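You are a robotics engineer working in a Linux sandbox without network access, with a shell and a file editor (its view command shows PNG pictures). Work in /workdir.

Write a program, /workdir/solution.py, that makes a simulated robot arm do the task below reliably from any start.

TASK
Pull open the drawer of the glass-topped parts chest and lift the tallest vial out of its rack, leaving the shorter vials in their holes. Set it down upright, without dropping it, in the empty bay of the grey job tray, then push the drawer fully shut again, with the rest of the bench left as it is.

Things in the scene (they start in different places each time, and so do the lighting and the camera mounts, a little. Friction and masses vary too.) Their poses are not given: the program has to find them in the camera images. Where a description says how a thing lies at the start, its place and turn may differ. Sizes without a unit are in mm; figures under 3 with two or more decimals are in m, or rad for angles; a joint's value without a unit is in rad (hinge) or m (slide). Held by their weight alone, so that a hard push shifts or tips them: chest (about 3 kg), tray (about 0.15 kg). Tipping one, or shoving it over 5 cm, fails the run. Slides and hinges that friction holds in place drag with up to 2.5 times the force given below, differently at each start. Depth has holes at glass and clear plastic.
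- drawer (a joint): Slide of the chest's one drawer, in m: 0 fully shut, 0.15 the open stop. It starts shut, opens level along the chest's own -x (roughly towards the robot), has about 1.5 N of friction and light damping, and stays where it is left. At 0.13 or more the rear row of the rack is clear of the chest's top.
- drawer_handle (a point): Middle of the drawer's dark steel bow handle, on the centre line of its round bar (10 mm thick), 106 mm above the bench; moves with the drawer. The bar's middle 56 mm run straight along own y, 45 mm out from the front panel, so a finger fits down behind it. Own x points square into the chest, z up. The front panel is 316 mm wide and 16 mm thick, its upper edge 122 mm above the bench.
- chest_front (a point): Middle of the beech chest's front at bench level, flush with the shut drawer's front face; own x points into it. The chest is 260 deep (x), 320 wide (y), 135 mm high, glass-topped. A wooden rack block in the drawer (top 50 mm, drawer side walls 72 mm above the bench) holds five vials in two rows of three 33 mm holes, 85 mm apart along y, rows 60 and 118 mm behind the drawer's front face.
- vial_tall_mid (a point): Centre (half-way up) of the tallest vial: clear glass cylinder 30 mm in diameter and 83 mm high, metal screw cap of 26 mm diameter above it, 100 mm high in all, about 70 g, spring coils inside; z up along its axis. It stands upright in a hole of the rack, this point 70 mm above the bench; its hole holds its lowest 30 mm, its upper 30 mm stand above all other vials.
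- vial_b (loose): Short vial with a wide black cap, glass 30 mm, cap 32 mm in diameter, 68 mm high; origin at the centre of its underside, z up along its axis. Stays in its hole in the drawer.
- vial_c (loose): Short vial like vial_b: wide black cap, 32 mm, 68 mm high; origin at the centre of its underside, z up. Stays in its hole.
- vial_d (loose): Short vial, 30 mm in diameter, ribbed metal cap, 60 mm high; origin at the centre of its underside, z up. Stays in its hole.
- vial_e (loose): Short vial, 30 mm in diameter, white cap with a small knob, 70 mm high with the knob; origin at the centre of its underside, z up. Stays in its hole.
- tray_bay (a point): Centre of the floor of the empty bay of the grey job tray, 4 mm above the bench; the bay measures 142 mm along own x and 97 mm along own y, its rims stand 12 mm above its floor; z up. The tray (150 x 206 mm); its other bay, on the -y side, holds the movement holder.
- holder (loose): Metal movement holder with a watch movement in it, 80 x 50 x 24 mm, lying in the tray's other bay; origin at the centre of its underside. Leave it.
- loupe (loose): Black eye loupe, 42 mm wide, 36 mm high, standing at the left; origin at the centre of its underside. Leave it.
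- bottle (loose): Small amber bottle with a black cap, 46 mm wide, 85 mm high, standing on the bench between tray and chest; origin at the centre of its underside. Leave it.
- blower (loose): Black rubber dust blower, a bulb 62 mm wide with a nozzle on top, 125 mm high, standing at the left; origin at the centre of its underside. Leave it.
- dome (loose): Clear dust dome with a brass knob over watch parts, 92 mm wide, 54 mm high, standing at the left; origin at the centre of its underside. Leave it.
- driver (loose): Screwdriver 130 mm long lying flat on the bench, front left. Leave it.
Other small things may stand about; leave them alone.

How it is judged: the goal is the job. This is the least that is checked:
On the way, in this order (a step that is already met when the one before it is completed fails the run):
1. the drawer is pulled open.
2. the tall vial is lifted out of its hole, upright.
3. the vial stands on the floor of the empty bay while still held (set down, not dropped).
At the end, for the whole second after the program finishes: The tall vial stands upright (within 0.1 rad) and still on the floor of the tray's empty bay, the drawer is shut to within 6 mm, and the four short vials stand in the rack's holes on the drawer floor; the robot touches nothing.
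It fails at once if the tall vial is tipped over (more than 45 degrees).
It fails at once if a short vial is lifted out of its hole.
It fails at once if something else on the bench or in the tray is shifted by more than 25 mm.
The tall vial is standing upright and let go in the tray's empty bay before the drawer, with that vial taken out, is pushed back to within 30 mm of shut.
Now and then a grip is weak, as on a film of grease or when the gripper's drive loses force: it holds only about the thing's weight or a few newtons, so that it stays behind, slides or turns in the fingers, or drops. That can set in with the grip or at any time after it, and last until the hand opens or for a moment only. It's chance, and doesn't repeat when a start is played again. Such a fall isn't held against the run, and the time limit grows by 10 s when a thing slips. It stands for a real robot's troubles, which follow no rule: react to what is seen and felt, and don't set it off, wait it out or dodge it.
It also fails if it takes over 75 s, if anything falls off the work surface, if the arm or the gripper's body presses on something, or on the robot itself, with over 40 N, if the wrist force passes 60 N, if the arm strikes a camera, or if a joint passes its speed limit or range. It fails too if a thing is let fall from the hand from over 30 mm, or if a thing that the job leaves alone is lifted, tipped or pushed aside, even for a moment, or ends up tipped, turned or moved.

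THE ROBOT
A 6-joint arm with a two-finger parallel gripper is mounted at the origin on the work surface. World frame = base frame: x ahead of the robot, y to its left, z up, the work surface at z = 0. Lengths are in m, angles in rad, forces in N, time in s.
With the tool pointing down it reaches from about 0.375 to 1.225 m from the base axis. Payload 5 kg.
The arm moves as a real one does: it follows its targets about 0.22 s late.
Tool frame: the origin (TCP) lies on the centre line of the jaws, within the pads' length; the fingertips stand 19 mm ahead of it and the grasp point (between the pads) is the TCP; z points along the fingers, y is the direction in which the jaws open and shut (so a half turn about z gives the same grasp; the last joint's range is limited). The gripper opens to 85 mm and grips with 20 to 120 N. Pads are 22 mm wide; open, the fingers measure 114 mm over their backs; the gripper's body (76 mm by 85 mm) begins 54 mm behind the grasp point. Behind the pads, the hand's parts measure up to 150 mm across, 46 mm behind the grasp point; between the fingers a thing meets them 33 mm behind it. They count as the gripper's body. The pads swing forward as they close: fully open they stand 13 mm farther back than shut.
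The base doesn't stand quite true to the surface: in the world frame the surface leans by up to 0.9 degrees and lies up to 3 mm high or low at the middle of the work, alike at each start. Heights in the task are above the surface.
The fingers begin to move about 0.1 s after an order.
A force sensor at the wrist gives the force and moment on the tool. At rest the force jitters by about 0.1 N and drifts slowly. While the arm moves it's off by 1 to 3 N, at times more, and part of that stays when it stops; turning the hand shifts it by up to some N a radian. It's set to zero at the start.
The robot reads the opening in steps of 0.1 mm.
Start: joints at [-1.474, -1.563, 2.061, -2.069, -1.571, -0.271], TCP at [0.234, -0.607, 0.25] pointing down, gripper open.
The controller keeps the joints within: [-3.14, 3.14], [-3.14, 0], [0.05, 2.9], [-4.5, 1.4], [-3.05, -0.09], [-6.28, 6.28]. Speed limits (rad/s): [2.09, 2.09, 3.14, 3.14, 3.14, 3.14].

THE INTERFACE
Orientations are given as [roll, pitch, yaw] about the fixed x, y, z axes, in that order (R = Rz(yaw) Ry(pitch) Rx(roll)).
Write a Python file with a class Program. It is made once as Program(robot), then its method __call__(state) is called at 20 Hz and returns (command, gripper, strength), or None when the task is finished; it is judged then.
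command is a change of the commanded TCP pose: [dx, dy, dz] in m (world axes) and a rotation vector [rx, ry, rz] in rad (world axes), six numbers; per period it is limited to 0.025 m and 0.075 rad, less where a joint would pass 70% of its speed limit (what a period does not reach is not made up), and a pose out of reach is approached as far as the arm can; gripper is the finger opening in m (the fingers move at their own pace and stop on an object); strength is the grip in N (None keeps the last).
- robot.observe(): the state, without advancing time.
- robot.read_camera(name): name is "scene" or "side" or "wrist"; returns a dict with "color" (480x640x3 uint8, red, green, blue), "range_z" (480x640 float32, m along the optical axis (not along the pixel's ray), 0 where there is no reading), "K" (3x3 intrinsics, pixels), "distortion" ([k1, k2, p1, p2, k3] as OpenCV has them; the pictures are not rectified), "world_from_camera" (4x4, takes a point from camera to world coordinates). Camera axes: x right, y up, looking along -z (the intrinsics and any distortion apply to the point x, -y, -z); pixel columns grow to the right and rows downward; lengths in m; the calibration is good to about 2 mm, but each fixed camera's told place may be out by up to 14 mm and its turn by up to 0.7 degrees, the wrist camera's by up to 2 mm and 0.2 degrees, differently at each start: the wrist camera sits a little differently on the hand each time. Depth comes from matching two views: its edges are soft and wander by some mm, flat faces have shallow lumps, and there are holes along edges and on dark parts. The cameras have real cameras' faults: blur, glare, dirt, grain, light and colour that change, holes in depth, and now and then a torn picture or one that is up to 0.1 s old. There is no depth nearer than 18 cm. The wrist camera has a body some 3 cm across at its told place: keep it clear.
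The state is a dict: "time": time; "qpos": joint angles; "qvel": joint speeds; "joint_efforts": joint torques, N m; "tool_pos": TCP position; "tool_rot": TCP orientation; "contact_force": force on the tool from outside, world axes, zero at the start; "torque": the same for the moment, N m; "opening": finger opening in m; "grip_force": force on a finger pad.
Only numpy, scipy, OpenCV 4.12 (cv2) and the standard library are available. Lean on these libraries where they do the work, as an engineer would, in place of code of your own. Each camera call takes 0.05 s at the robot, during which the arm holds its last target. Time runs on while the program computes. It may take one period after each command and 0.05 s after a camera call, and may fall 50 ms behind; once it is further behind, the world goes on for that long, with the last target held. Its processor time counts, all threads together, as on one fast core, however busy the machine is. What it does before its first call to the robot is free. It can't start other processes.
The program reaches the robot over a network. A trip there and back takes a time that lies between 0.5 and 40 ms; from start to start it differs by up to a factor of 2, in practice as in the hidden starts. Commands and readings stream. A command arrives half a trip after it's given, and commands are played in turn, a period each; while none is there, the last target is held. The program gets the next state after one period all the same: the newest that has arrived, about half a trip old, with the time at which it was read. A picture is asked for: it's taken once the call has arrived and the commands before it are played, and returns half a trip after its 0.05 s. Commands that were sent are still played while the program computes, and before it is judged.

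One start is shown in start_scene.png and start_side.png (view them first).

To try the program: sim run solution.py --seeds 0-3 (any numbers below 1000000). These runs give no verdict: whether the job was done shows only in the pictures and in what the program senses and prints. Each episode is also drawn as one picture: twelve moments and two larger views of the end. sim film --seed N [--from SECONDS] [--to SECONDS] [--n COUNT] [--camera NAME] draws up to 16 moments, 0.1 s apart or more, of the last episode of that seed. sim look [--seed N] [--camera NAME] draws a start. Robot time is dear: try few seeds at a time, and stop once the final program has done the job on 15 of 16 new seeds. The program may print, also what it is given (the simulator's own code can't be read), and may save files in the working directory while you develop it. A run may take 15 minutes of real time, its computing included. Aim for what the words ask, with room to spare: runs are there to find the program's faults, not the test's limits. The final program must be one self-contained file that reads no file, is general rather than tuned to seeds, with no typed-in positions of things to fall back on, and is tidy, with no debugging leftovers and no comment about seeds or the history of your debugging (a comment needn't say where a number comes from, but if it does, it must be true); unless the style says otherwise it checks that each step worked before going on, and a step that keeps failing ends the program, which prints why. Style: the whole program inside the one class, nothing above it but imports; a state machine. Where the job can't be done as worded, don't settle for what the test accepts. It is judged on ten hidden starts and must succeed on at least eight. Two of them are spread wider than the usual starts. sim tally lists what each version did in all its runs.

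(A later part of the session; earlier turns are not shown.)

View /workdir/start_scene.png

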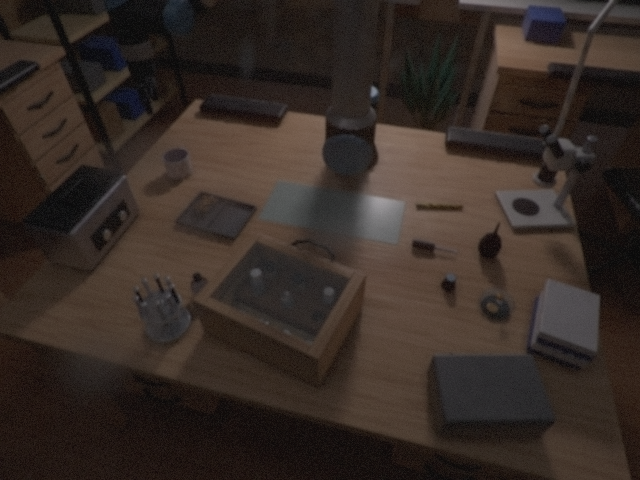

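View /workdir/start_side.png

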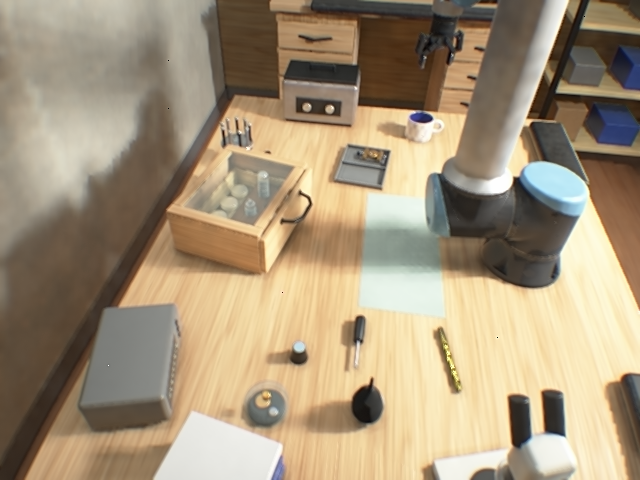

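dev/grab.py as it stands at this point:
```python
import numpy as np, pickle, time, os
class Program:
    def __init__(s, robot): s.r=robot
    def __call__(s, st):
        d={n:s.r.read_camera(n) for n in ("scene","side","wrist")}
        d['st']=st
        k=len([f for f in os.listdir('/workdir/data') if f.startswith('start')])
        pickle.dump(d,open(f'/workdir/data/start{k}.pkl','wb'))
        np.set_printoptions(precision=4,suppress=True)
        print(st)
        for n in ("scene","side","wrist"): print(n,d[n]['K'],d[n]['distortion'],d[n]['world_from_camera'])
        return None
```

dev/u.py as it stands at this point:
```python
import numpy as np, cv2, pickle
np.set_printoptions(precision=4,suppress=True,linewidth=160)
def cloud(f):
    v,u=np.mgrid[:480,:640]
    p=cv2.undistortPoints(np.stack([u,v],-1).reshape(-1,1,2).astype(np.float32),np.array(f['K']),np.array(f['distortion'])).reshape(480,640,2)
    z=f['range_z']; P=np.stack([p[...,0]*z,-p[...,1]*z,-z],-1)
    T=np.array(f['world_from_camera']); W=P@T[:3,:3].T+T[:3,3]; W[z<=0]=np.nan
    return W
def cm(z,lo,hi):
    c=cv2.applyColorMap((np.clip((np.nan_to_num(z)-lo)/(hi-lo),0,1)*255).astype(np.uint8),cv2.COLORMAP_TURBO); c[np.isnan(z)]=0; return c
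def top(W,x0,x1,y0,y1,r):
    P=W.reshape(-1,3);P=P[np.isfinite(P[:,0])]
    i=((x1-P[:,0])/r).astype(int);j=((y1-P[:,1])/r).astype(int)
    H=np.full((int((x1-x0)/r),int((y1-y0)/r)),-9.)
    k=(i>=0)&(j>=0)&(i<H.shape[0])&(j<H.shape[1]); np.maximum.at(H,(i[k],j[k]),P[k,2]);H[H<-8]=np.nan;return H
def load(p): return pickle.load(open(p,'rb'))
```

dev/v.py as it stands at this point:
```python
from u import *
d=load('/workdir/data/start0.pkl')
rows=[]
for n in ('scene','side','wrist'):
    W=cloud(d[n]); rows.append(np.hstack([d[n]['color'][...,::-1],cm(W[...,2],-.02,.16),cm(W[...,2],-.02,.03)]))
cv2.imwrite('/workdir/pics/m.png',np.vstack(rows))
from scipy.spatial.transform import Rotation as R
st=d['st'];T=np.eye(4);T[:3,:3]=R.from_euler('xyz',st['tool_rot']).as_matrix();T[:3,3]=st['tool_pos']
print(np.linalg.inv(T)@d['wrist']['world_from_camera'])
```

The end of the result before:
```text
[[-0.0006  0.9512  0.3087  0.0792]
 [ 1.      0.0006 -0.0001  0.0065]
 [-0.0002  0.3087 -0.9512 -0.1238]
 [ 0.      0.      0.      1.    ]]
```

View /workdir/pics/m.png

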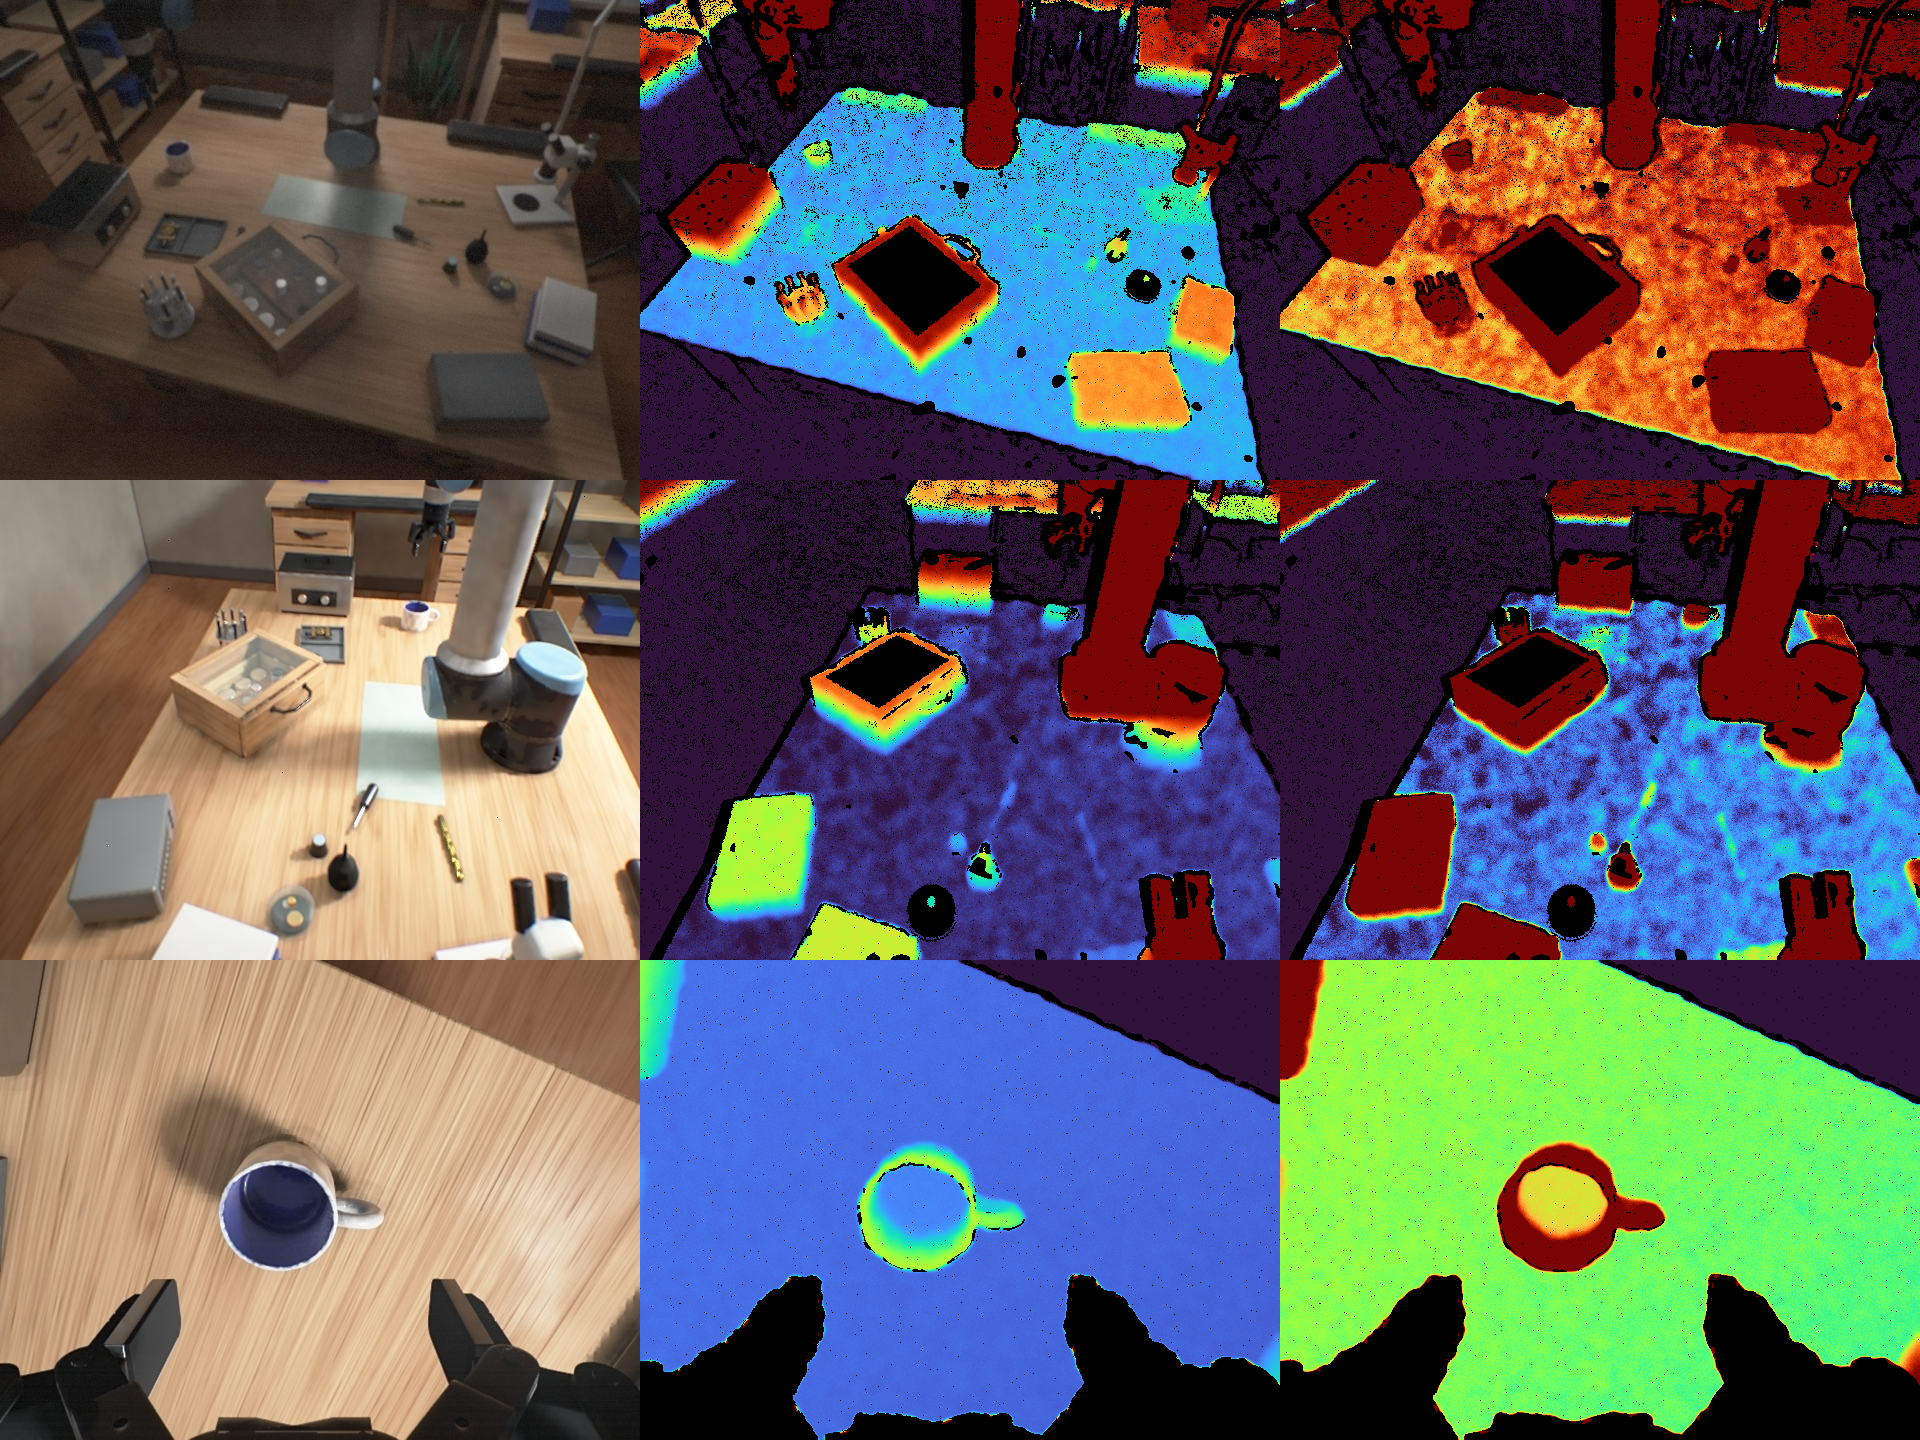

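```bash
cd /workdir; sed -i '/print/d' dev/grab.py; for s in 1 2 3 4 5 6 7 8 9; do sim run dev/grab.py --seeds $s | head -1; done; ls data
cat > dev/v.py <<'E'
from u import *
def plane(W):
    P=W[::4,::4].reshape(-1,3);P=P[np.isfinite(P[:,0])];P=P[(abs(P[:,2])<.05)&(np.hypot(P[:,0],P[:,1])<1.2)]
    A=np.c_[P[:,:2],np.ones(len(P))];c=np.array([0,0,np.median(P[:,2])])
    for t in (.02,.01,.006,.005):
        k=abs(P[:,2]-A@c)<t;c=np.linalg.lstsq(A[k],P[k,2],rcond=None)[0]
    return c
def ortho(f,c,h,r=.004):
    X,Y=np.meshgrid(np.arange(1.1,0.1,-r),np.arange(.5,-.8,-r),indexing='ij')
    P=np.stack([X,Y,c[0]*X+c[1]*Y+c[2]+h],-1);T=f['world_from_camera'];Q=(P-T[:3,3])@T[:3,:3]*[1,-1,-1]
    uv=cv2.projectPoints(Q.reshape(-1,3),np.zeros(3),np.zeros(3),f['K'],f['distortion'])[0].reshape(*X.shape,2).astype(np.float32)
    return uv
rows=[]
for s in range(10):
    d=load(f'/workdir/data/start{s}.pkl');row=[]
    for n in ('scene','side'):
        W=cloud(d[n]);c=plane(W);print(s,n,c);H=W[...,2]-W[...,:2]@c[:2]-c[2]
        uv=ortho(d[n],c,.008)
        row+=[cv2.remap(d[n]['color'][...,::-1].copy(),uv,None,1),cm(cv2.remap(H.astype(np.float32),uv,None,0),-.01,.03)]
    rows.append(np.hstack(row))
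cv2.imwrite('/workdir/pics/m.png',np.vstack(rows[:5]));cv2.imwrite('/workdir/pics/m2.png',np.vstack(rows[5:]))
E
python3 dev/v.py
```

View /workdir/pics/m.png

View /workdir/pics/m2.png

```text
seed 1: ran (1.45 s)
seed 2: ran (1.45 s)
seed 3: ran (1.45 s)
seed 4: ran (1.46 s)
seed 5: ran (1.46 s)
seed 6: ran (1.46 s)
seed 7: ran (1.46 s)
seed 8: ran (1.45 s)
seed 9: ran (1.46 s)
start0.pkl
start1.pkl
start2.pkl
start3.pkl
start4.pkl
start5.pkl
start6.pkl
start7.pkl
start8.pkl
start9.pkl
0 scene [-0.0046  0.0038  0.0224]
0 side [-0.0058  0.0008 -0.011 ]
1 scene [ 0.0057  0.002  -0.0064]
1 side [-0.0016 -0.007  -0.0007]
2 scene [ 0.0037  0.007  -0.0141]
2 side [ 0.0131  0.0007 -0.0144]
3 scene [ 0.0064 -0.008  -0.0099]
3 side [ 0.0068 -0.0161  0.0062]
4 scene [-0.0027 -0.0039  0.0124]
4 side [-0.0025  0.0017 -0.0143]
5 scene [-0.0017 -0.0092  0.006 ]
5 side [ 0.006   0.0018 -0.0013]
6 scene [ 0.0083 -0.0032 -0.0002]
6 side [ 0.0129 -0.0058  0.0009]
7 scene [-0.0033 -0.0007  0.0072]
7 side [ 0.0037 -0.0041  0.0038]
8 scene [ 0.0101 -0.0119 -0.012 ]
8 side [ 0.0003 -0.0104  0.0065]
9 scene [ 0.0064  0.0046 -0.0048]
9 side [-0.0006  0.004  -0.0213]
```

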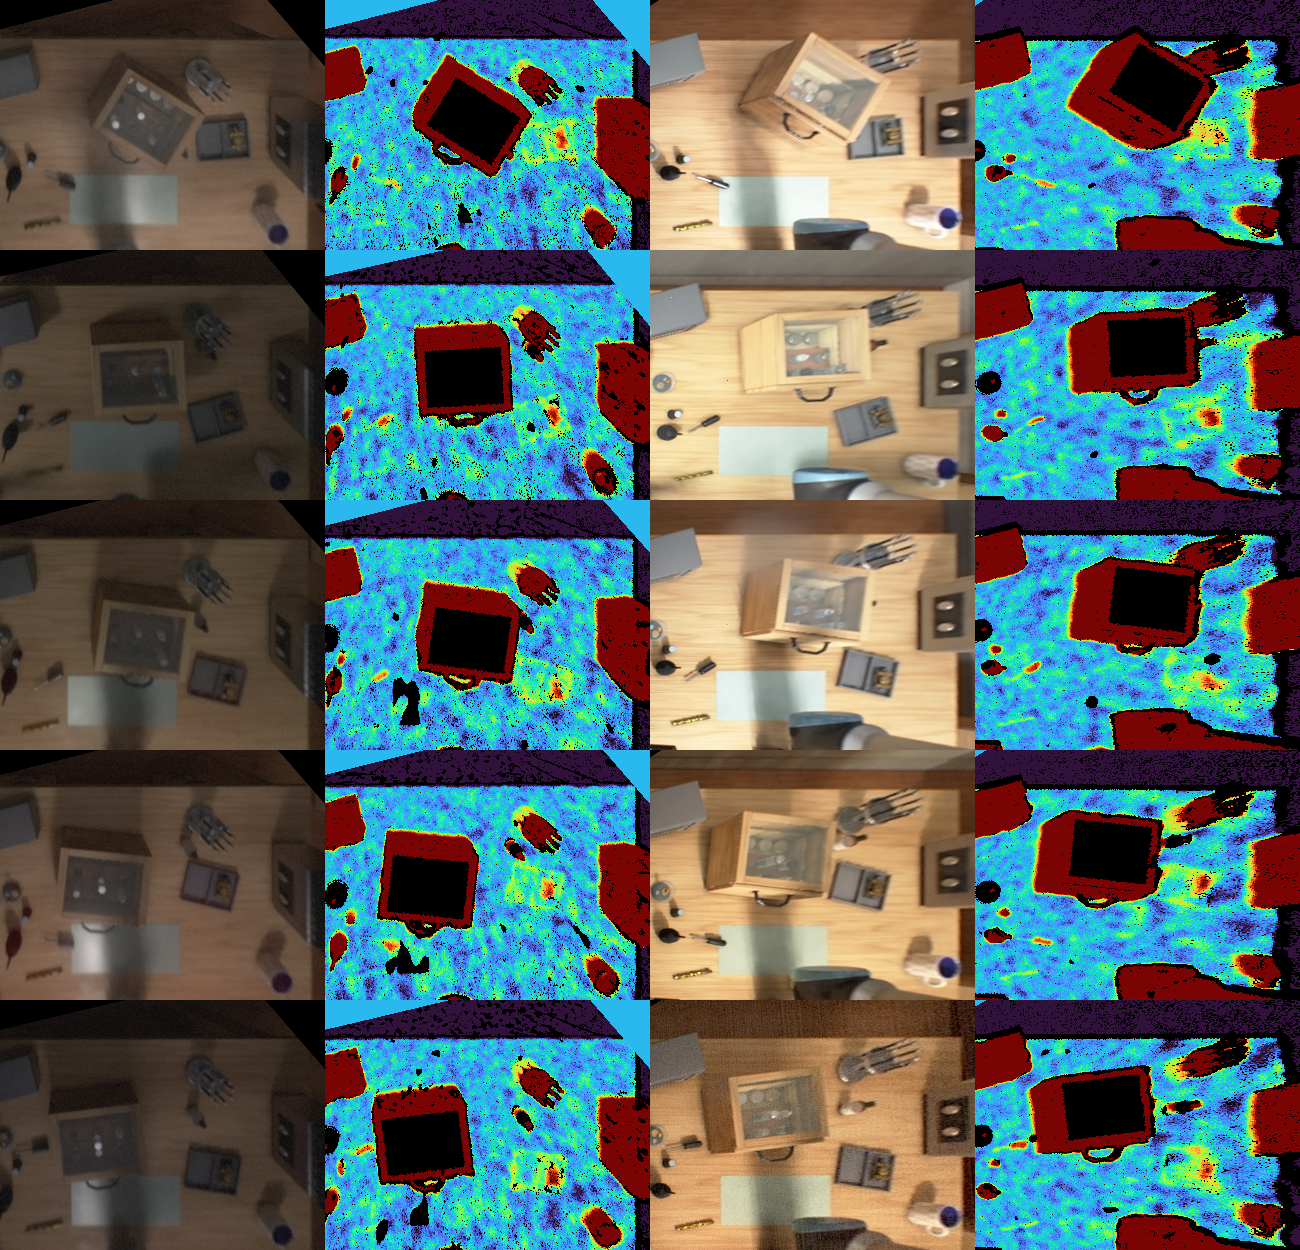

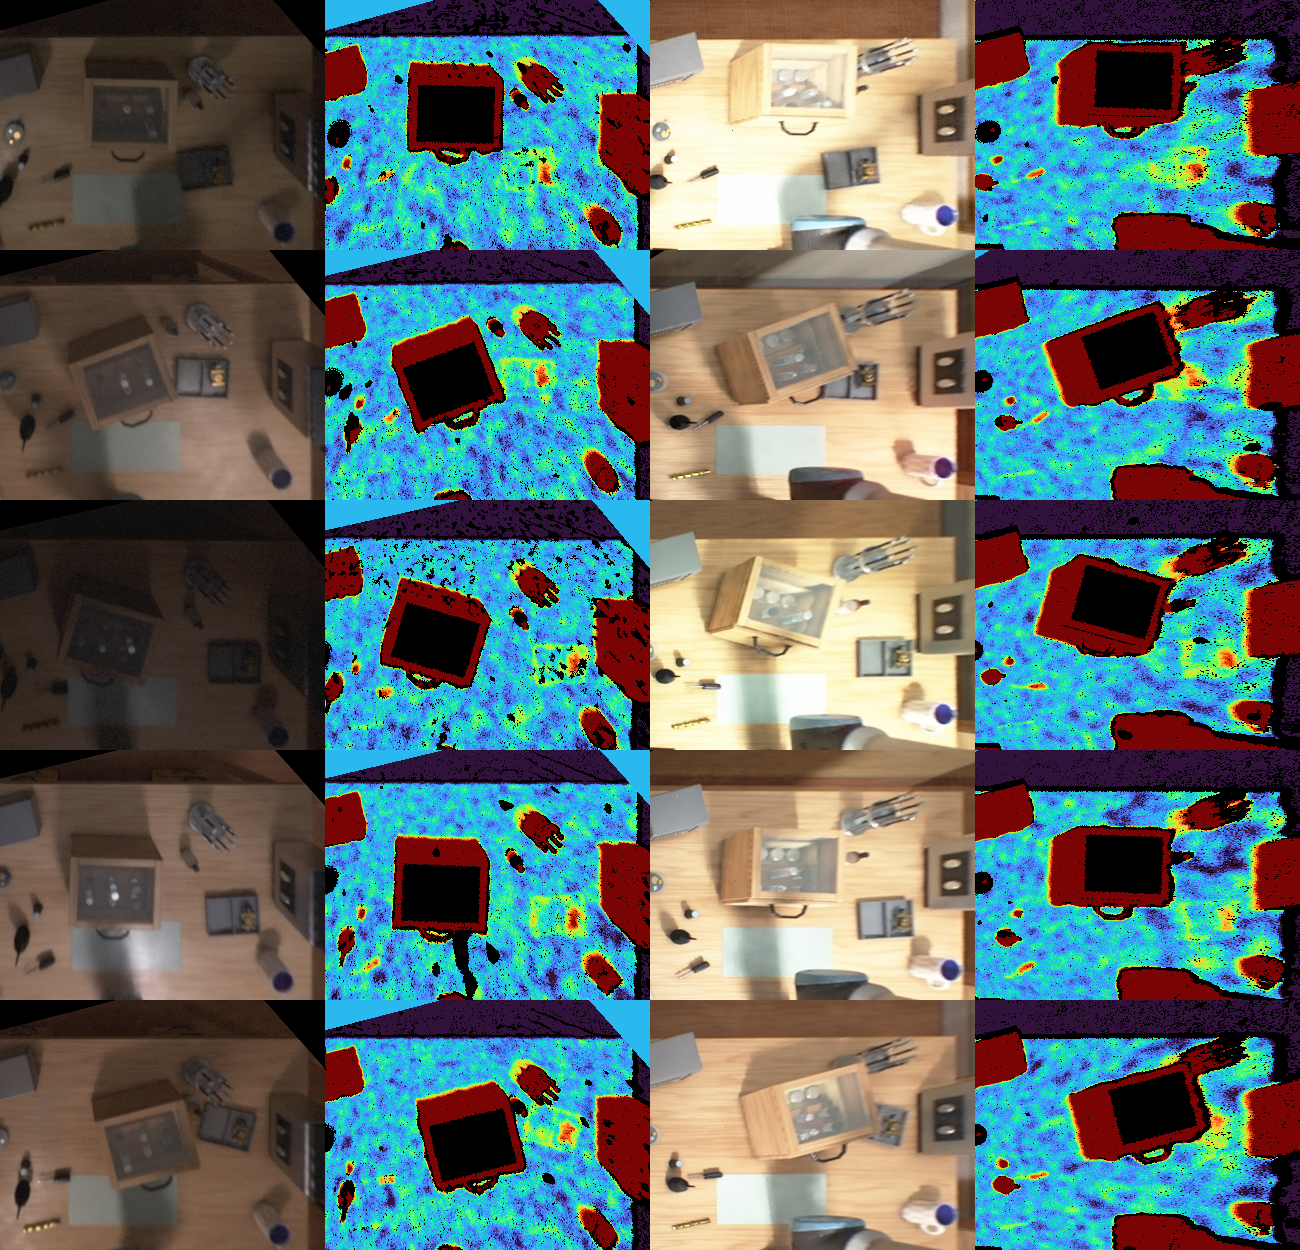

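```bash
cd /workdir; cat > dev/core.py <<'E'
from types import SimpleNamespace

import cv2
import numpy as np
from scipy import ndimage, optimize
from scipy.spatial.transform import Rotation


class Program:
    PERIOD = 0.05
    def __init__(self, robot):
        cv2.setNumThreads(1)
        self.robot = robot
        self.rays = {}
        self.gen = None

    @staticmethod
    def axes(yaw):
        return np.array([[np.cos(yaw), -np.sin(yaw)], [np.sin(yaw), np.cos(yaw)]])

    def to_world(self, pose, xy):
        return np.asarray(xy) @ self.axes(pose[2]).T + pose[:2]

    def to_local(self, pose, xy):
        return (np.asarray(xy) - pose[:2]) @ self.axes(pose[2])

    def fuse(self, name, frames):
        last = frames[-1]
        K, lens = np.array(last["K"], float), np.array(last["distortion"], float)
        if name not in self.rays:
            rows, cols = np.indices(last["range_z"].shape, np.float32)
            flat = cv2.undistortPoints(np.dstack([cols, rows]).reshape(-1, 1, 2), K, lens)
            flat = flat.reshape(*rows.shape, 2)
            self.rays[name] = np.dstack([flat[..., 0], -flat[..., 1], -np.ones_like(rows)])
        depths = np.sort([f["range_z"] for f in frames], axis=0)
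        holes = (depths <= 0).sum(axis=0)
        middle = np.minimum((holes + len(frames)) // 2, len(frames) - 1)
        depth = np.take_along_axis(depths, middle[None], 0)[0]
        depth[2 * holes > len(frames)] = np.nan
        pose = np.array(last["world_from_camera"], float)
        points = (self.rays[name] * depth[..., None]) @ pose[:3, :3].T + pose[:3, 3]
        color = np.sort([f["color"] for f in frames], axis=0)[len(frames) // 2]
        return SimpleNamespace(K=K, lens=lens, pose=pose, points=points, color=color)

    @staticmethod
    def fit_bench(points):
        p = points[np.abs(points[..., 2]) < 0.05]
        p = p[:: 1 + len(p) // 10000]
        design = np.c_[p[:, :2], np.ones(len(p))]
        plane = np.array([0, 0, np.percentile(p[:, 2], 35)])
        for band in (0.012, 0.008, 0.005, 0.003, 0.002):
            near = np.abs(p[:, 2] - design @ plane) < band
            plane = np.linalg.lstsq(design[near], p[near, 2], rcond=None)[0]
        return plane

    @staticmethod
    def heights(points, bench):
        return points[..., 2] - points[..., :2] @ bench[:2] - bench[2]

    @staticmethod
    def grid(x_range, y_range, cell):
        return np.dstack(np.meshgrid(np.arange(*x_range, cell), np.arange(*y_range, cell), indexing="ij"))

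    def plan_view(self, view, bench, xy, level):
        world = np.dstack([xy, xy @ bench[:2] + bench[2] + level])
        cam = (world - view.pose[:3, 3]) @ view.pose[:3, :3] * [1, -1, -1]
        flat = cam[..., :2] / np.maximum(cam[..., 2:], 1e-3)
        pixels = cv2.projectPoints(cam.reshape(-1, 3), np.zeros(3), np.zeros(3), view.K, view.lens)[0]
        pixels = pixels.reshape(xy.shape).astype(np.float32)
        pixels[np.abs(flat).max(axis=2) > 0.9] = -10
        height = self.heights(view.points, bench).astype(np.float32)
        return (cv2.remap(height, pixels, None, cv2.INTER_NEAREST, borderValue=np.inf),
                cv2.remap(view.color, pixels, None, cv2.INTER_LINEAR).astype(np.float32))

    @staticmethod
    def box(xy, size_x, size_y, soft=0.004):
        outside = np.maximum(np.abs(xy[..., 0]) - size_x / 2, np.abs(xy[..., 1]) - size_y / 2)
        return np.clip(0.5 - outside / soft, 0, 1)

    def match(self, image, xy, template, radius, yaws, count=1):
        cell = np.linalg.norm(xy[1, 0] - xy[0, 0])
        half = round(radius / cell)
        patch = self.grid((-half, half + 1), (-half, half + 1), 1) * cell
        scores = np.array([cv2.filter2D(image.astype(np.float32), -1, template(patch @ self.axes(yaw)).astype(np.float32),
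                                        borderType=cv2.BORDER_CONSTANT) for yaw in yaws])
        best, found = scores.max(axis=0), []
        for _ in range(count):
            i, j = np.unravel_index(best.argmax(), best.shape)
            found.append((best[i, j], np.r_[xy[i, j], yaws[scores[:, i, j].argmax()]]))
            best[np.linalg.norm(xy - xy[i, j], axis=2) < radius] = -np.inf
        return found

    def spot_chest(self, views):
        xy = self.grid((0, 1.3), (-1, 1), 0.008)
        rim = 0
        for view, bench in views:
            height, _ = self.plan_view(view, bench, xy, 0.135)
            rim = rim + ((np.abs(height - 0.135) < 0.015) * 1. - np.isnan(height)) / len(views)
        def template(p):
            frame = self.box(p, 0.25, 0.32) - self.box(p, 0.20, 0.27)
            glass = self.box(p, 0.18, 0.25)
            return (frame / frame.sum() - glass / glass.sum()) / 2
        return self.match(rim, xy, template, 0.21, np.radians(np.arange(-88, 90, 4)), 2)

    def spot_tray(self, views):
        xy = self.grid((0, 1.3), (-1, 1), 0.008)
        cue = 0
        for view, bench in views:
            view = SimpleNamespace(**{**vars(view), "color": cv2.GaussianBlur(view.color.astype(np.float32), (0, 0), 1.5)})
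            height, color = self.plan_view(view, bench, xy, 0.01)
            low = np.abs(height - 0.01) < 0.025
            red, blue = np.log(color[..., 0] + 2), np.log(color[..., 2] + 2)
            grey = np.clip((blue - red - np.median((blue - red)[low])) / 0.2, 0, 1)
            dark = np.clip((np.median(red[low]) - red) / 0.3, 0, 1)
            cue = cue + np.where(low, grey * dark + np.clip(height / 0.008, -1, 1), 0) / (2 * len(views))
        self.cue = cue
        def template(p):
            tray = self.box(p, 0.150, 0.206)
            around = self.box(p, 0.210, 0.266) - tray
            return tray / tray.sum() - around / around.sum()
        return self.match(cue, xy, template, 0.17, np.radians(np.arange(-90, 90, 10)), 3)
E
cat > dev/v.py <<'E'
from u import *
from core import Program
import time
for s in range(10):
    d=load(f'/workdir/data/start{s}.pkl');p=Program(None);t=time.time()
    vs=[p.fuse(n,[d[n]]) for n in ('scene','side')];vs=[(v,p.fit_bench(v.points)) for v in vs]
    c=p.spot_chest(vs);tr=p.spot_tray(vs)
    print(s,'chest',round(c[0][0],2),c[0][1],round(c[1][0],2),'open handle r',np.linalg.norm(p.to_world(c[0][1],[-.135-.045-.145,0])).round(3),'tray',round(tr[0][0],2),tr[0][1],round(tr[1][0],2),round(time.time()-t,2))
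E
python3 dev/v.py
```

```text
0 chest 0.85 [ 0.704  -0.048  -0.5585] 0.19 open handle r 0.446 tray 0.55 [ 0.544  -0.392   0.1745] 0.3 0.36
1 chest 0.72 [ 0.68   -0.016   0.0698] 0.17 open handle r 0.358 tray 0.47 [ 0.432  -0.4    -1.0472] 0.29 0.31
2 chest 0.73 [ 0.656  -0.032  -0.1396] 0.19 open handle r 0.334 tray 0.47 [ 0.384  -0.328   1.3963] 0.27 0.31
3 chest 0.82 [ 0.656   0.104  -0.1396] 0.21 open handle r 0.366 tray 0.59 [ 0.56   -0.336  -0.3491] 0.3 0.32
4 chest 0.83 [0.632  0.128  0.1396] 0.18 open handle r 0.321 tray 0.6 [ 0.424  -0.352  -0.1745] 0.34 0.32
5 chest 0.77 [0.728 0.016 0.   ] 0.17 open handle r 0.403 tray 0.5 [ 0.432  -0.32    0.1745] 0.29 0.32
6 chest 0.68 [0.664  0.04   0.3491] 0.19 open handle r 0.366 tray 0.38 [ 0.576  -0.344  -1.5708] 0.33 0.31
7 chest 0.82 [ 0.648   0.088  -0.2793] 0.18 open handle r 0.38 tray 0.51 [ 0.456 -0.432  0.   ] 0.3 0.31
8 chest 0.67 [ 0.624   0.064  -0.0698] 0.15 open handle r 0.312 tray 0.51 [ 0.432 -0.432  0.   ] 0.37 0.31
9 chest 0.83 [ 0.632  -0.04    0.2793] 0.2 open handle r 0.345 tray 0.43 [ 0.576  -0.44    1.3963] 0.3 0.33
```

```bash
cd /workdir; cat dev/core.py > dev/ex1.py; cat >> dev/ex1.py <<'E'

    def __call__(self, state):
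        self.s = state
        if self.gen is None:
            self.pos = np.array(state["tool_pos"]); self.rot = Rotation.from_euler("xyz", state["tool_rot"]); self.jaw=0.085
            self.gen = self.run()
        c = next(self.gen, None)
        return None if c is None else (c, self.jaw, 40)
    def move(self, pos, yaw, speed=0.4):
        p0, r0 = self.pos, self.rot
        turn = (Rotation.from_euler("xyz", [np.pi, 0, yaw]) * r0.inv()).as_rotvec()
        d=np.linalg.norm(pos - p0)
        T = max(1.57 * d / speed, 1.57 * np.linalg.norm(turn) / 1.1, np.sqrt(4.93*d/1.0))
        n = int(T / .05) + 1
        for i in range(1, n + 1):
            u = .5 - .5 * np.cos(np.pi * i / n)
            p = p0 + u * (pos - p0); r = Rotation.from_rotvec(u * turn) * r0
            c = np.r_[p - self.pos, (r * self.rot.inv()).as_rotvec()]; self.pos, self.rot = p, r
            yield c
        for i in range(14):
            yield np.zeros(6)
            if i in (4,7,10,13): print(i,'t %.2f'%self.s['time'],'err', (self.s['tool_pos']-self.pos)*1000, self.s['tool_rot'], 'F', self.s['contact_force'])
        print('q',self.s['qpos'])
    def run(self):
        import pickle,os
        np.set_printoptions(precision=3,suppress=True,linewidth=170)
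        vs=[self.fuse(n,[self.robot.read_camera(n)]) for n in ('scene','side')];vs=[(v,self.fit_bench(v.points)) for v in vs]
        c=self.spot_chest(vs)[0][1];t=self.spot_tray(vs)[0][1]; D={'c':c,'t':t}
        snap=lambda:[self.robot.read_camera('wrist') for _ in range(3)]
        yield from self.move(np.r_[t[:2]+[0,-.03],.25],-np.pi/2); D['tray']=snap()
        h=self.to_world(c,[-.18,0])
        yield from self.move(np.r_[h,.28],c[2]-np.pi/2); D['h90']=snap()
        yield from self.move(np.r_[self.to_world(c,[-.33,0]),.28],c[2]-np.pi/2)
        self.jaw=.035
        yield from self.move(np.r_[self.to_world(c,[-.33,0]),.11],c[2]-np.pi/2,.15); D['low']=[self.robot.read_camera(n) for n in ('scene','side','wrist')]
        yield from self.move(np.r_[self.to_world(c,[-.33,0]),.28],c[2]-np.pi/2)
        self.jaw=.085
        yield from self.move(np.r_[h,.28],c[2]); D['h0']=snap()
        k=len([f for f in os.listdir('/workdir/data') if f.startswith('ex')])
        pickle.dump(D,open(f'/workdir/data/ex{k}.pkl','wb'))
E
sim run dev/ex1.py --seeds 8
cat > dev/v.py <<'E'
from u import *
from core import Program
d=load('/workdir/data/ex0.pkl');p=Program(None)
rows=[]
for n,lo,hi in (('tray',-.005,.03),('h90',.09,.145),('h0',.09,.145)):
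    v=p.fuse('wrist',d[n]);b=p.fit_bench(v.points);print(b);H=p.heights(v.points,b)
    rows.append(np.hstack([v.color[...,::-1],cm(H,-.02,.16),cm(H,lo,hi)]))
rows.append(np.hstack([f['color'][...,::-1] for f in d['low']]))
cv2.imwrite('/workdir/pics/m.png',np.vstack(rows))
E
python3 dev/v.py
```

View /workdir/pics/m.png

```text
seed 8: ran (15.65 s, 0.28 s of it while the program computed)
  peaks (forces smoothed over 0.04 s; joint_speed as a share of its limit): {'wrist_N': 1.25, 'joint_speed': 0.34}
  printed:
    4 t 1.73 err [-2.339 -1.772 -0.006] [-3.142  0.    -1.566] F [-0.807  1.683 -0.194]
    7 t 1.88 err [-0.543 -0.392 -0.03 ] [ 3.142  0.    -1.57 ] F [-1.495  1.848 -0.144]
    10 t 2.03 err [-0.108 -0.053 -0.043] [ 3.142  0.    -1.57 ] F [-1.361  1.381  0.153]
    13 t 2.18 err [-0.036 -0.021 -0.024] [ 3.142  0.    -1.571] F [-1.339  1.437  0.105]
    q [-1.098 -1.593  2.091 -2.069 -1.571  0.473]
    4 t 4.74 err [-0.01  -1.801 -0.092] [-3.142  0.    -1.64 ] F [-1.153  2.047 -0.458]
    7 t 4.89 err [-0.02  -0.393 -0.057] [ 3.142  0.    -1.64 ] F [-1.324  1.579 -0.001]
    10 t 5.04 err [-0.009 -0.093 -0.008] [-3.142  0.    -1.641] F [-1.434  1.587  0.103]
    13 t 5.19 err [-0.013 -0.019 -0.02 ] [ 3.142  0.    -1.641] F [-1.403  1.552  0.173]
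    q [-0.226 -1.975  2.321 -1.917 -1.571  1.415]
    4 t 6.49 err [ 2.598 -0.233  0.181] [-3.141 -0.    -1.641] F [-1.609  1.589  0.326]
    7 t 6.64 err [ 0.593 -0.037  0.038] [-3.141  0.    -1.641] F [-1.502  1.814  0.178]
    10 t 6.79 err [ 0.124  0.005 -0.   ] [-3.142  0.    -1.641] F [-1.312  1.634 -0.095]
    13 t 6.94 err [ 0.025 -0.    -0.006] [ 3.142  0.    -1.641] F [-1.195  1.645 -0.022]
    q [-0.315 -2.358  2.468 -1.681 -1.571  1.326]
    4 t 8.99 err [-0.051  0.019  0.736] [ 3.141  0.    -1.641] F [-1.127  1.817 -0.034]
    7 t 9.14 err [-0.025  0.024  0.149] [ 3.142  0.    -1.641] F [-1.261  1.555  0.301]
    10 t 9.29 err [ 0.002 -0.001  0.028] [ 3.142  0.    -1.641] F [-1.178  1.748  0.141]
    13 t 9.44 err [-0.007  0.008 -0.009] [ 3.142  0.    -1.641] F [-1.334  1.713 -0.222]
    q [-0.315 -2.18   2.739 -2.13  -1.571  1.326]
    4 t 10.80 err [ 0.253 -0.083 -2.584] [-3.141 -0.    -1.641] F [-1.364  1.854  0.45 ]
    7 t 10.95 err [ 0.065 -0.009 -0.595] [-3.141 -0.    -1.641] F [-1.546  1.754  0.039]
    10 t 11.10 err [ 0.018  0.007 -0.152] [-3.142  0.    -1.641] F [-1.363  1.738 -0.174]
    13 t 11.25 err [-0.02   0.015 -0.072] [ 3.142  0.    -1.641] F [-1.266  1.723  0.027]
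    q [-0.315 -2.358  2.468 -1.681 -1.571  1.326]
    4 t 13.75 err [-0.485  0.038  0.028] [ 3.142 -0.    -0.075] F [5.269 0.131 0.084]
    7 t 13.90 err [-0.121  0.002 -0.022] [ 3.142  0.    -0.071] F [ 5.513  0.404 -0.107]
    10 t 14.05 err [-0.019  0.004 -0.006] [ 3.142 -0.    -0.07 ] F [ 5.086 -0.047 -0.126]
    13 t 14.20 err [-0.005  0.006 -0.009] [ 3.142 -0.    -0.07 ] F [ 5.394 -0.036 -0.161]
    q [-0.225 -1.975  2.321 -1.917 -1.571 -0.156]
seed 8 drawn, picture: /workdir/pics/film_11_8.png
1 run
[ 0.0028 -0.0027  0.001 ]
[ 0.0025 -0.0033  0.0006]
[ 0.0018 -0.0063  0.0011]
```

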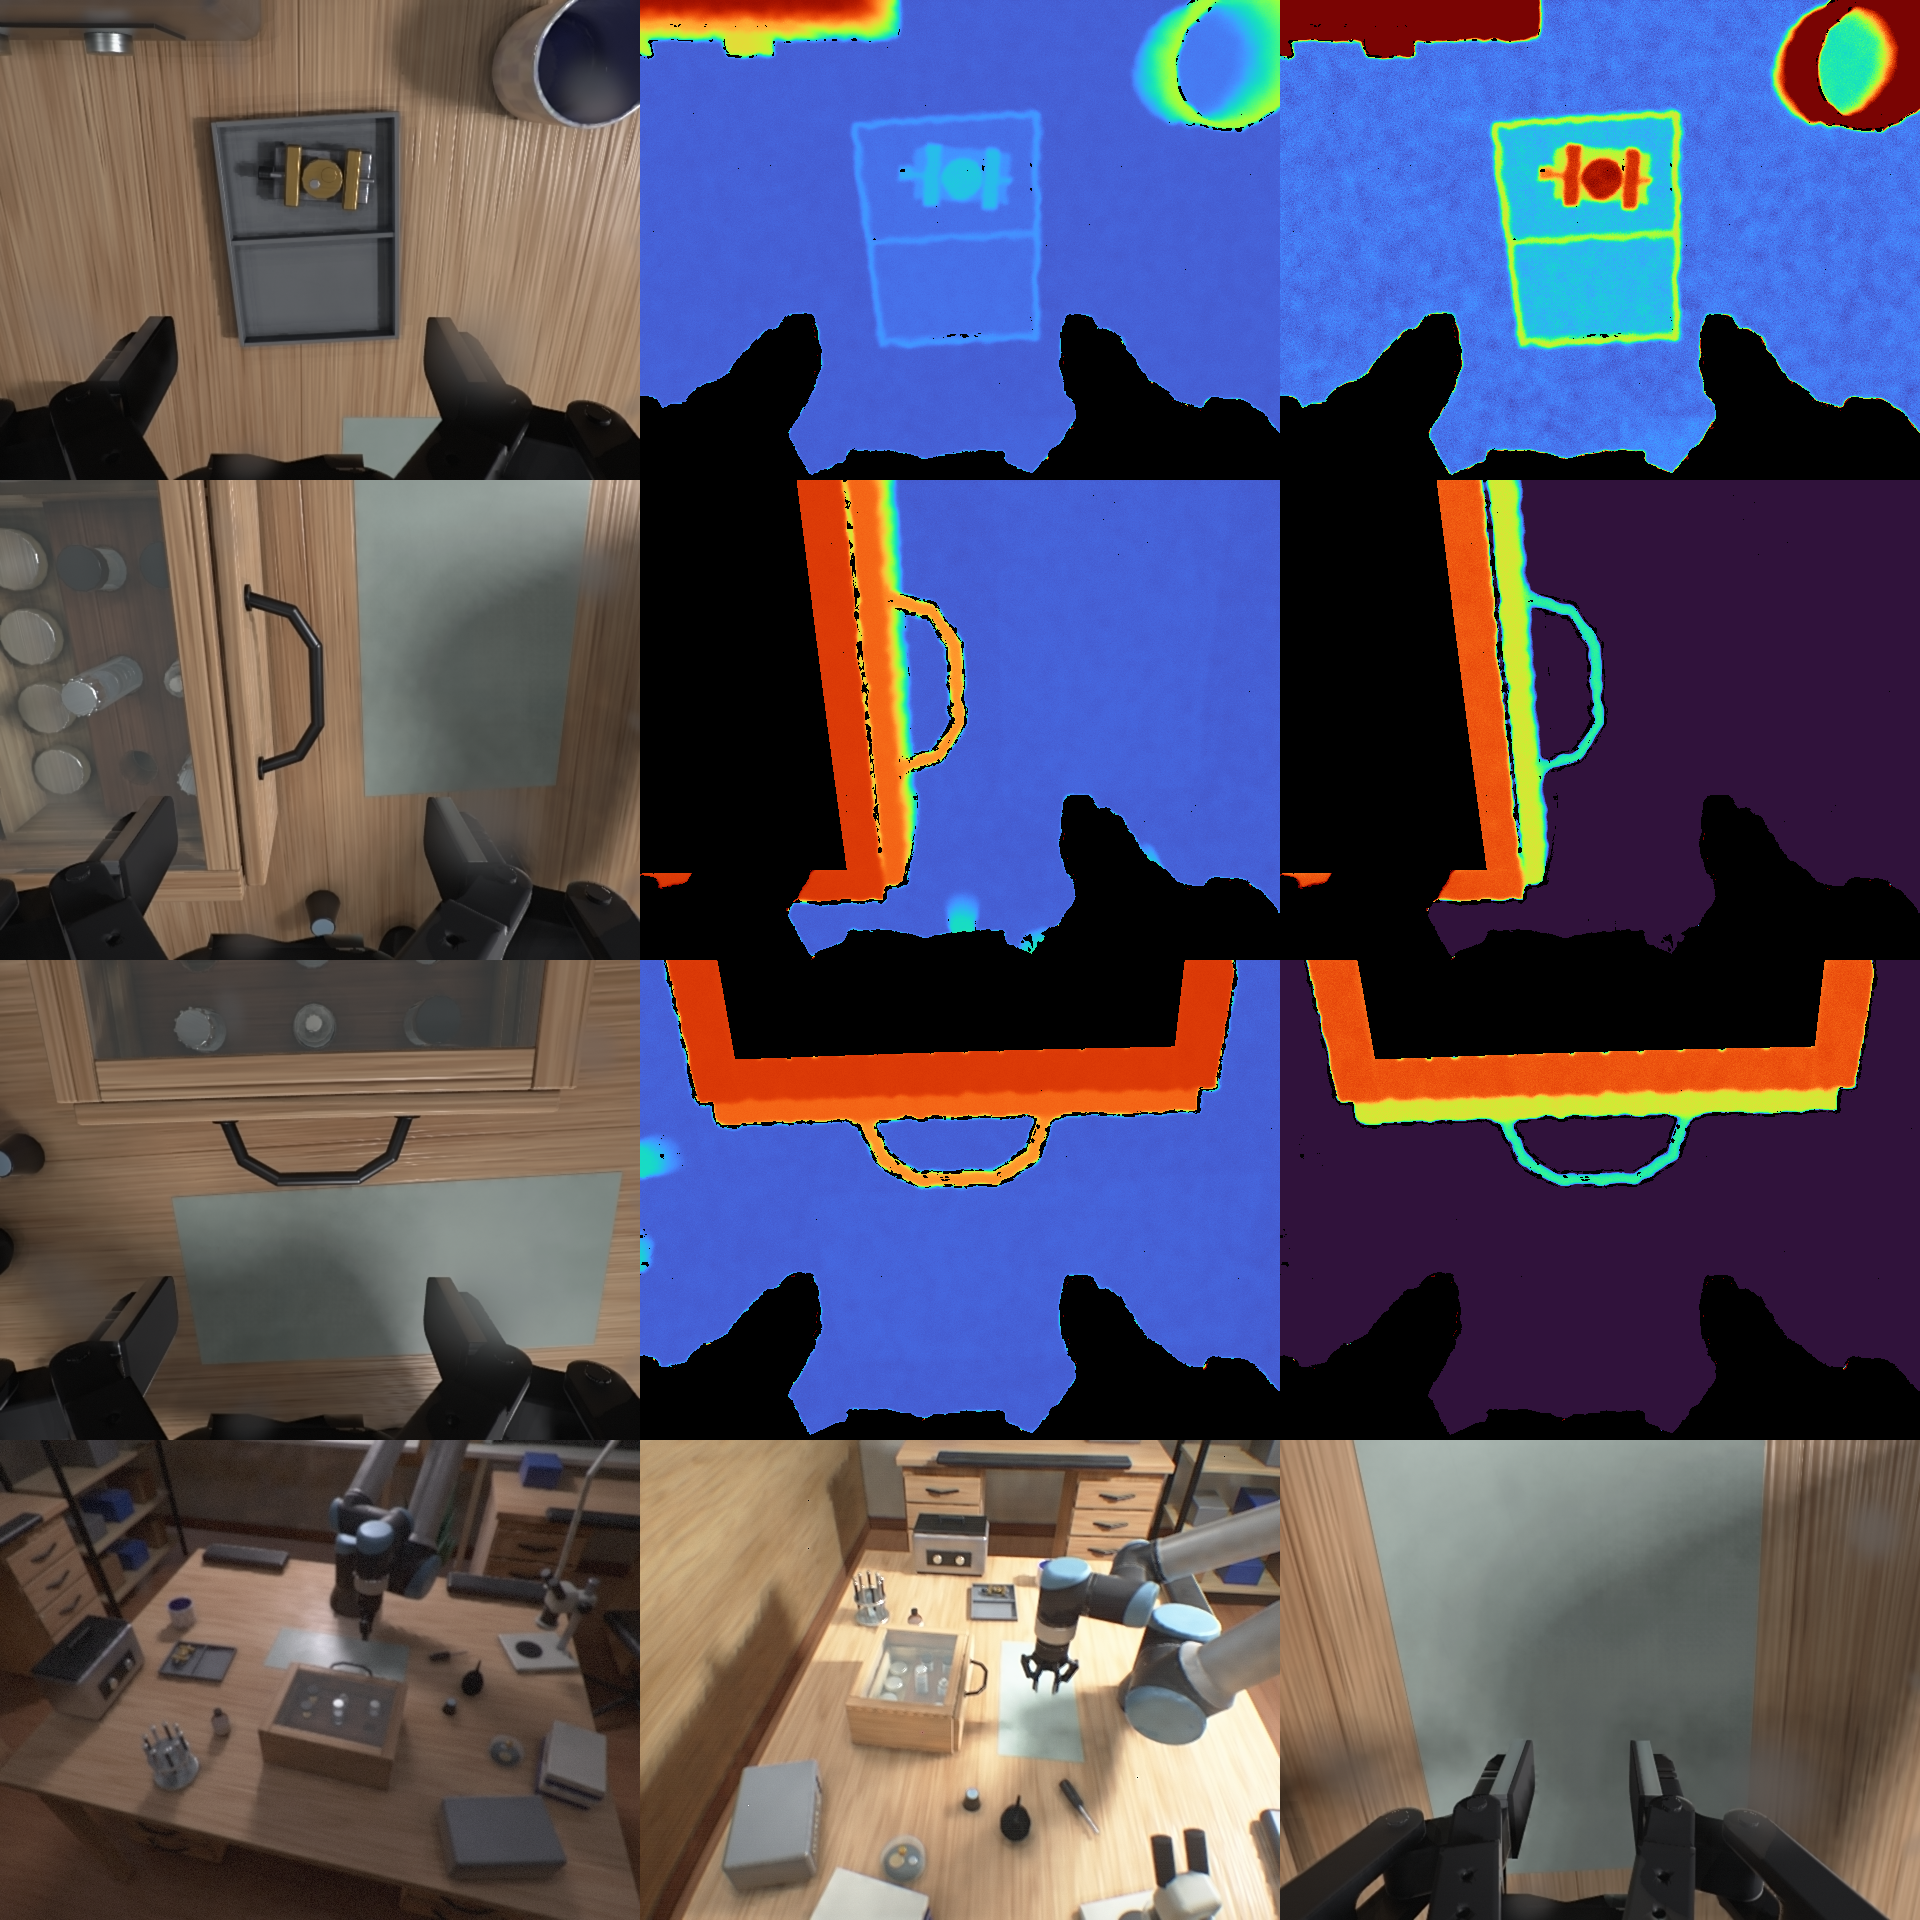

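```bash
cd /workdir; cat > dev/v.py <<'E'
from u import *
from core import Program
d=load('/workdir/data/ex0.pkl');p=Program(None)
v=p.fuse('wrist',d['h0']);b=p.fit_bench(v.points)
c=np.r_[p.to_world(d['c'],[-.135,0]),d['c'][2]+.028]
g=p.grid((-.07,.09),(-.2,.2),.0005)
H,C=p.plan_view(v,b,p.to_world(c,g),.135)
def runs(a,ax):
    k=np.where(np.isnan(a),-1,np.where(np.isinf(a),-2,np.where(a>.129,135,np.where(a>.116,122,np.where(a>.095,110,0)))))
    i=np.r_[0,np.nonzero(np.diff(k))[0]+1];return [(round(float(ax[j])*1000,1),int(k[j])) for j in i]
for j in (200,300,400,500,600): print('y',g[0,j,1].round(3),runs(H[:,j],g[:,0,0]))
for i in (250,270): print('x',g[i,0,0].round(3),runs(H[i],g[0,:,1]))
print(np.median(H[abs(H-.135)<.005]),np.median(H[abs(H-.122)<.005]),np.median(H[abs(H-.108)<.007]))
for f in d['h0']: print(np.nanstd((cloud(f)-cloud(d['h0'][0]))[250:350,250:400,2]))
E
python3 dev/v.py
```

```text
y -0.1 [(-70.0, 0), (-3.0, -1), (-2.5, 0), (-2.0, 110), (-1.0, 122), (11.5, 135), (36.5, -1), (83.0, -2)]
y -0.05 [(-70.0, 0), (-34.5, -1), (-32.0, 110), (-19.0, -1), (-18.5, 110), (-18.0, 0), (-17.5, -1), (-11.0, 0), (-3.5, -1), (-2.5, 110), (-1.0, 122), (11.5, 135), (36.5, -1), (84.0, -2)]
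y 0.0 [(-70.0, 0), (-46.0, -1), (-44.5, 110), (-38.0, -1), (-36.0, 0), (-1.5, 110), (-0.5, 122), (11.5, 135), (36.5, -1), (85.5, -2)]
y 0.05 [(-70.0, 0), (-23.5, -1), (-21.0, 0), (-16.0, 110), (-2.5, 122), (12.5, 135), (36.5, -1), (87.0, -2)]
y 0.1 [(-70.0, 0), (-3.5, -1), (-2.5, 110), (-1.0, 122), (13.0, 135), (36.5, -1), (89.0, -2)]
x 0.055 [(-200.0, -2), (-191.5, 0), (-163.5, -1), (-162.5, 122), (-162.0, 135), (-134.0, -1), (127.0, 135), (155.0, 110), (155.5, -1), (156.5, 0), (180.0, -2)]
x 0.065 [(-200.0, -2), (-189.5, 0), (-162.5, -1), (-162.0, 122), (-161.5, 135), (-133.5, -1), (127.0, 135), (154.5, 122), (155.0, -1), (157.5, 0), (177.0, -2)]
0.13473529 0.12183852 0.109766155
0.0
0.0011253954026767044
0.0011326600983214419
```

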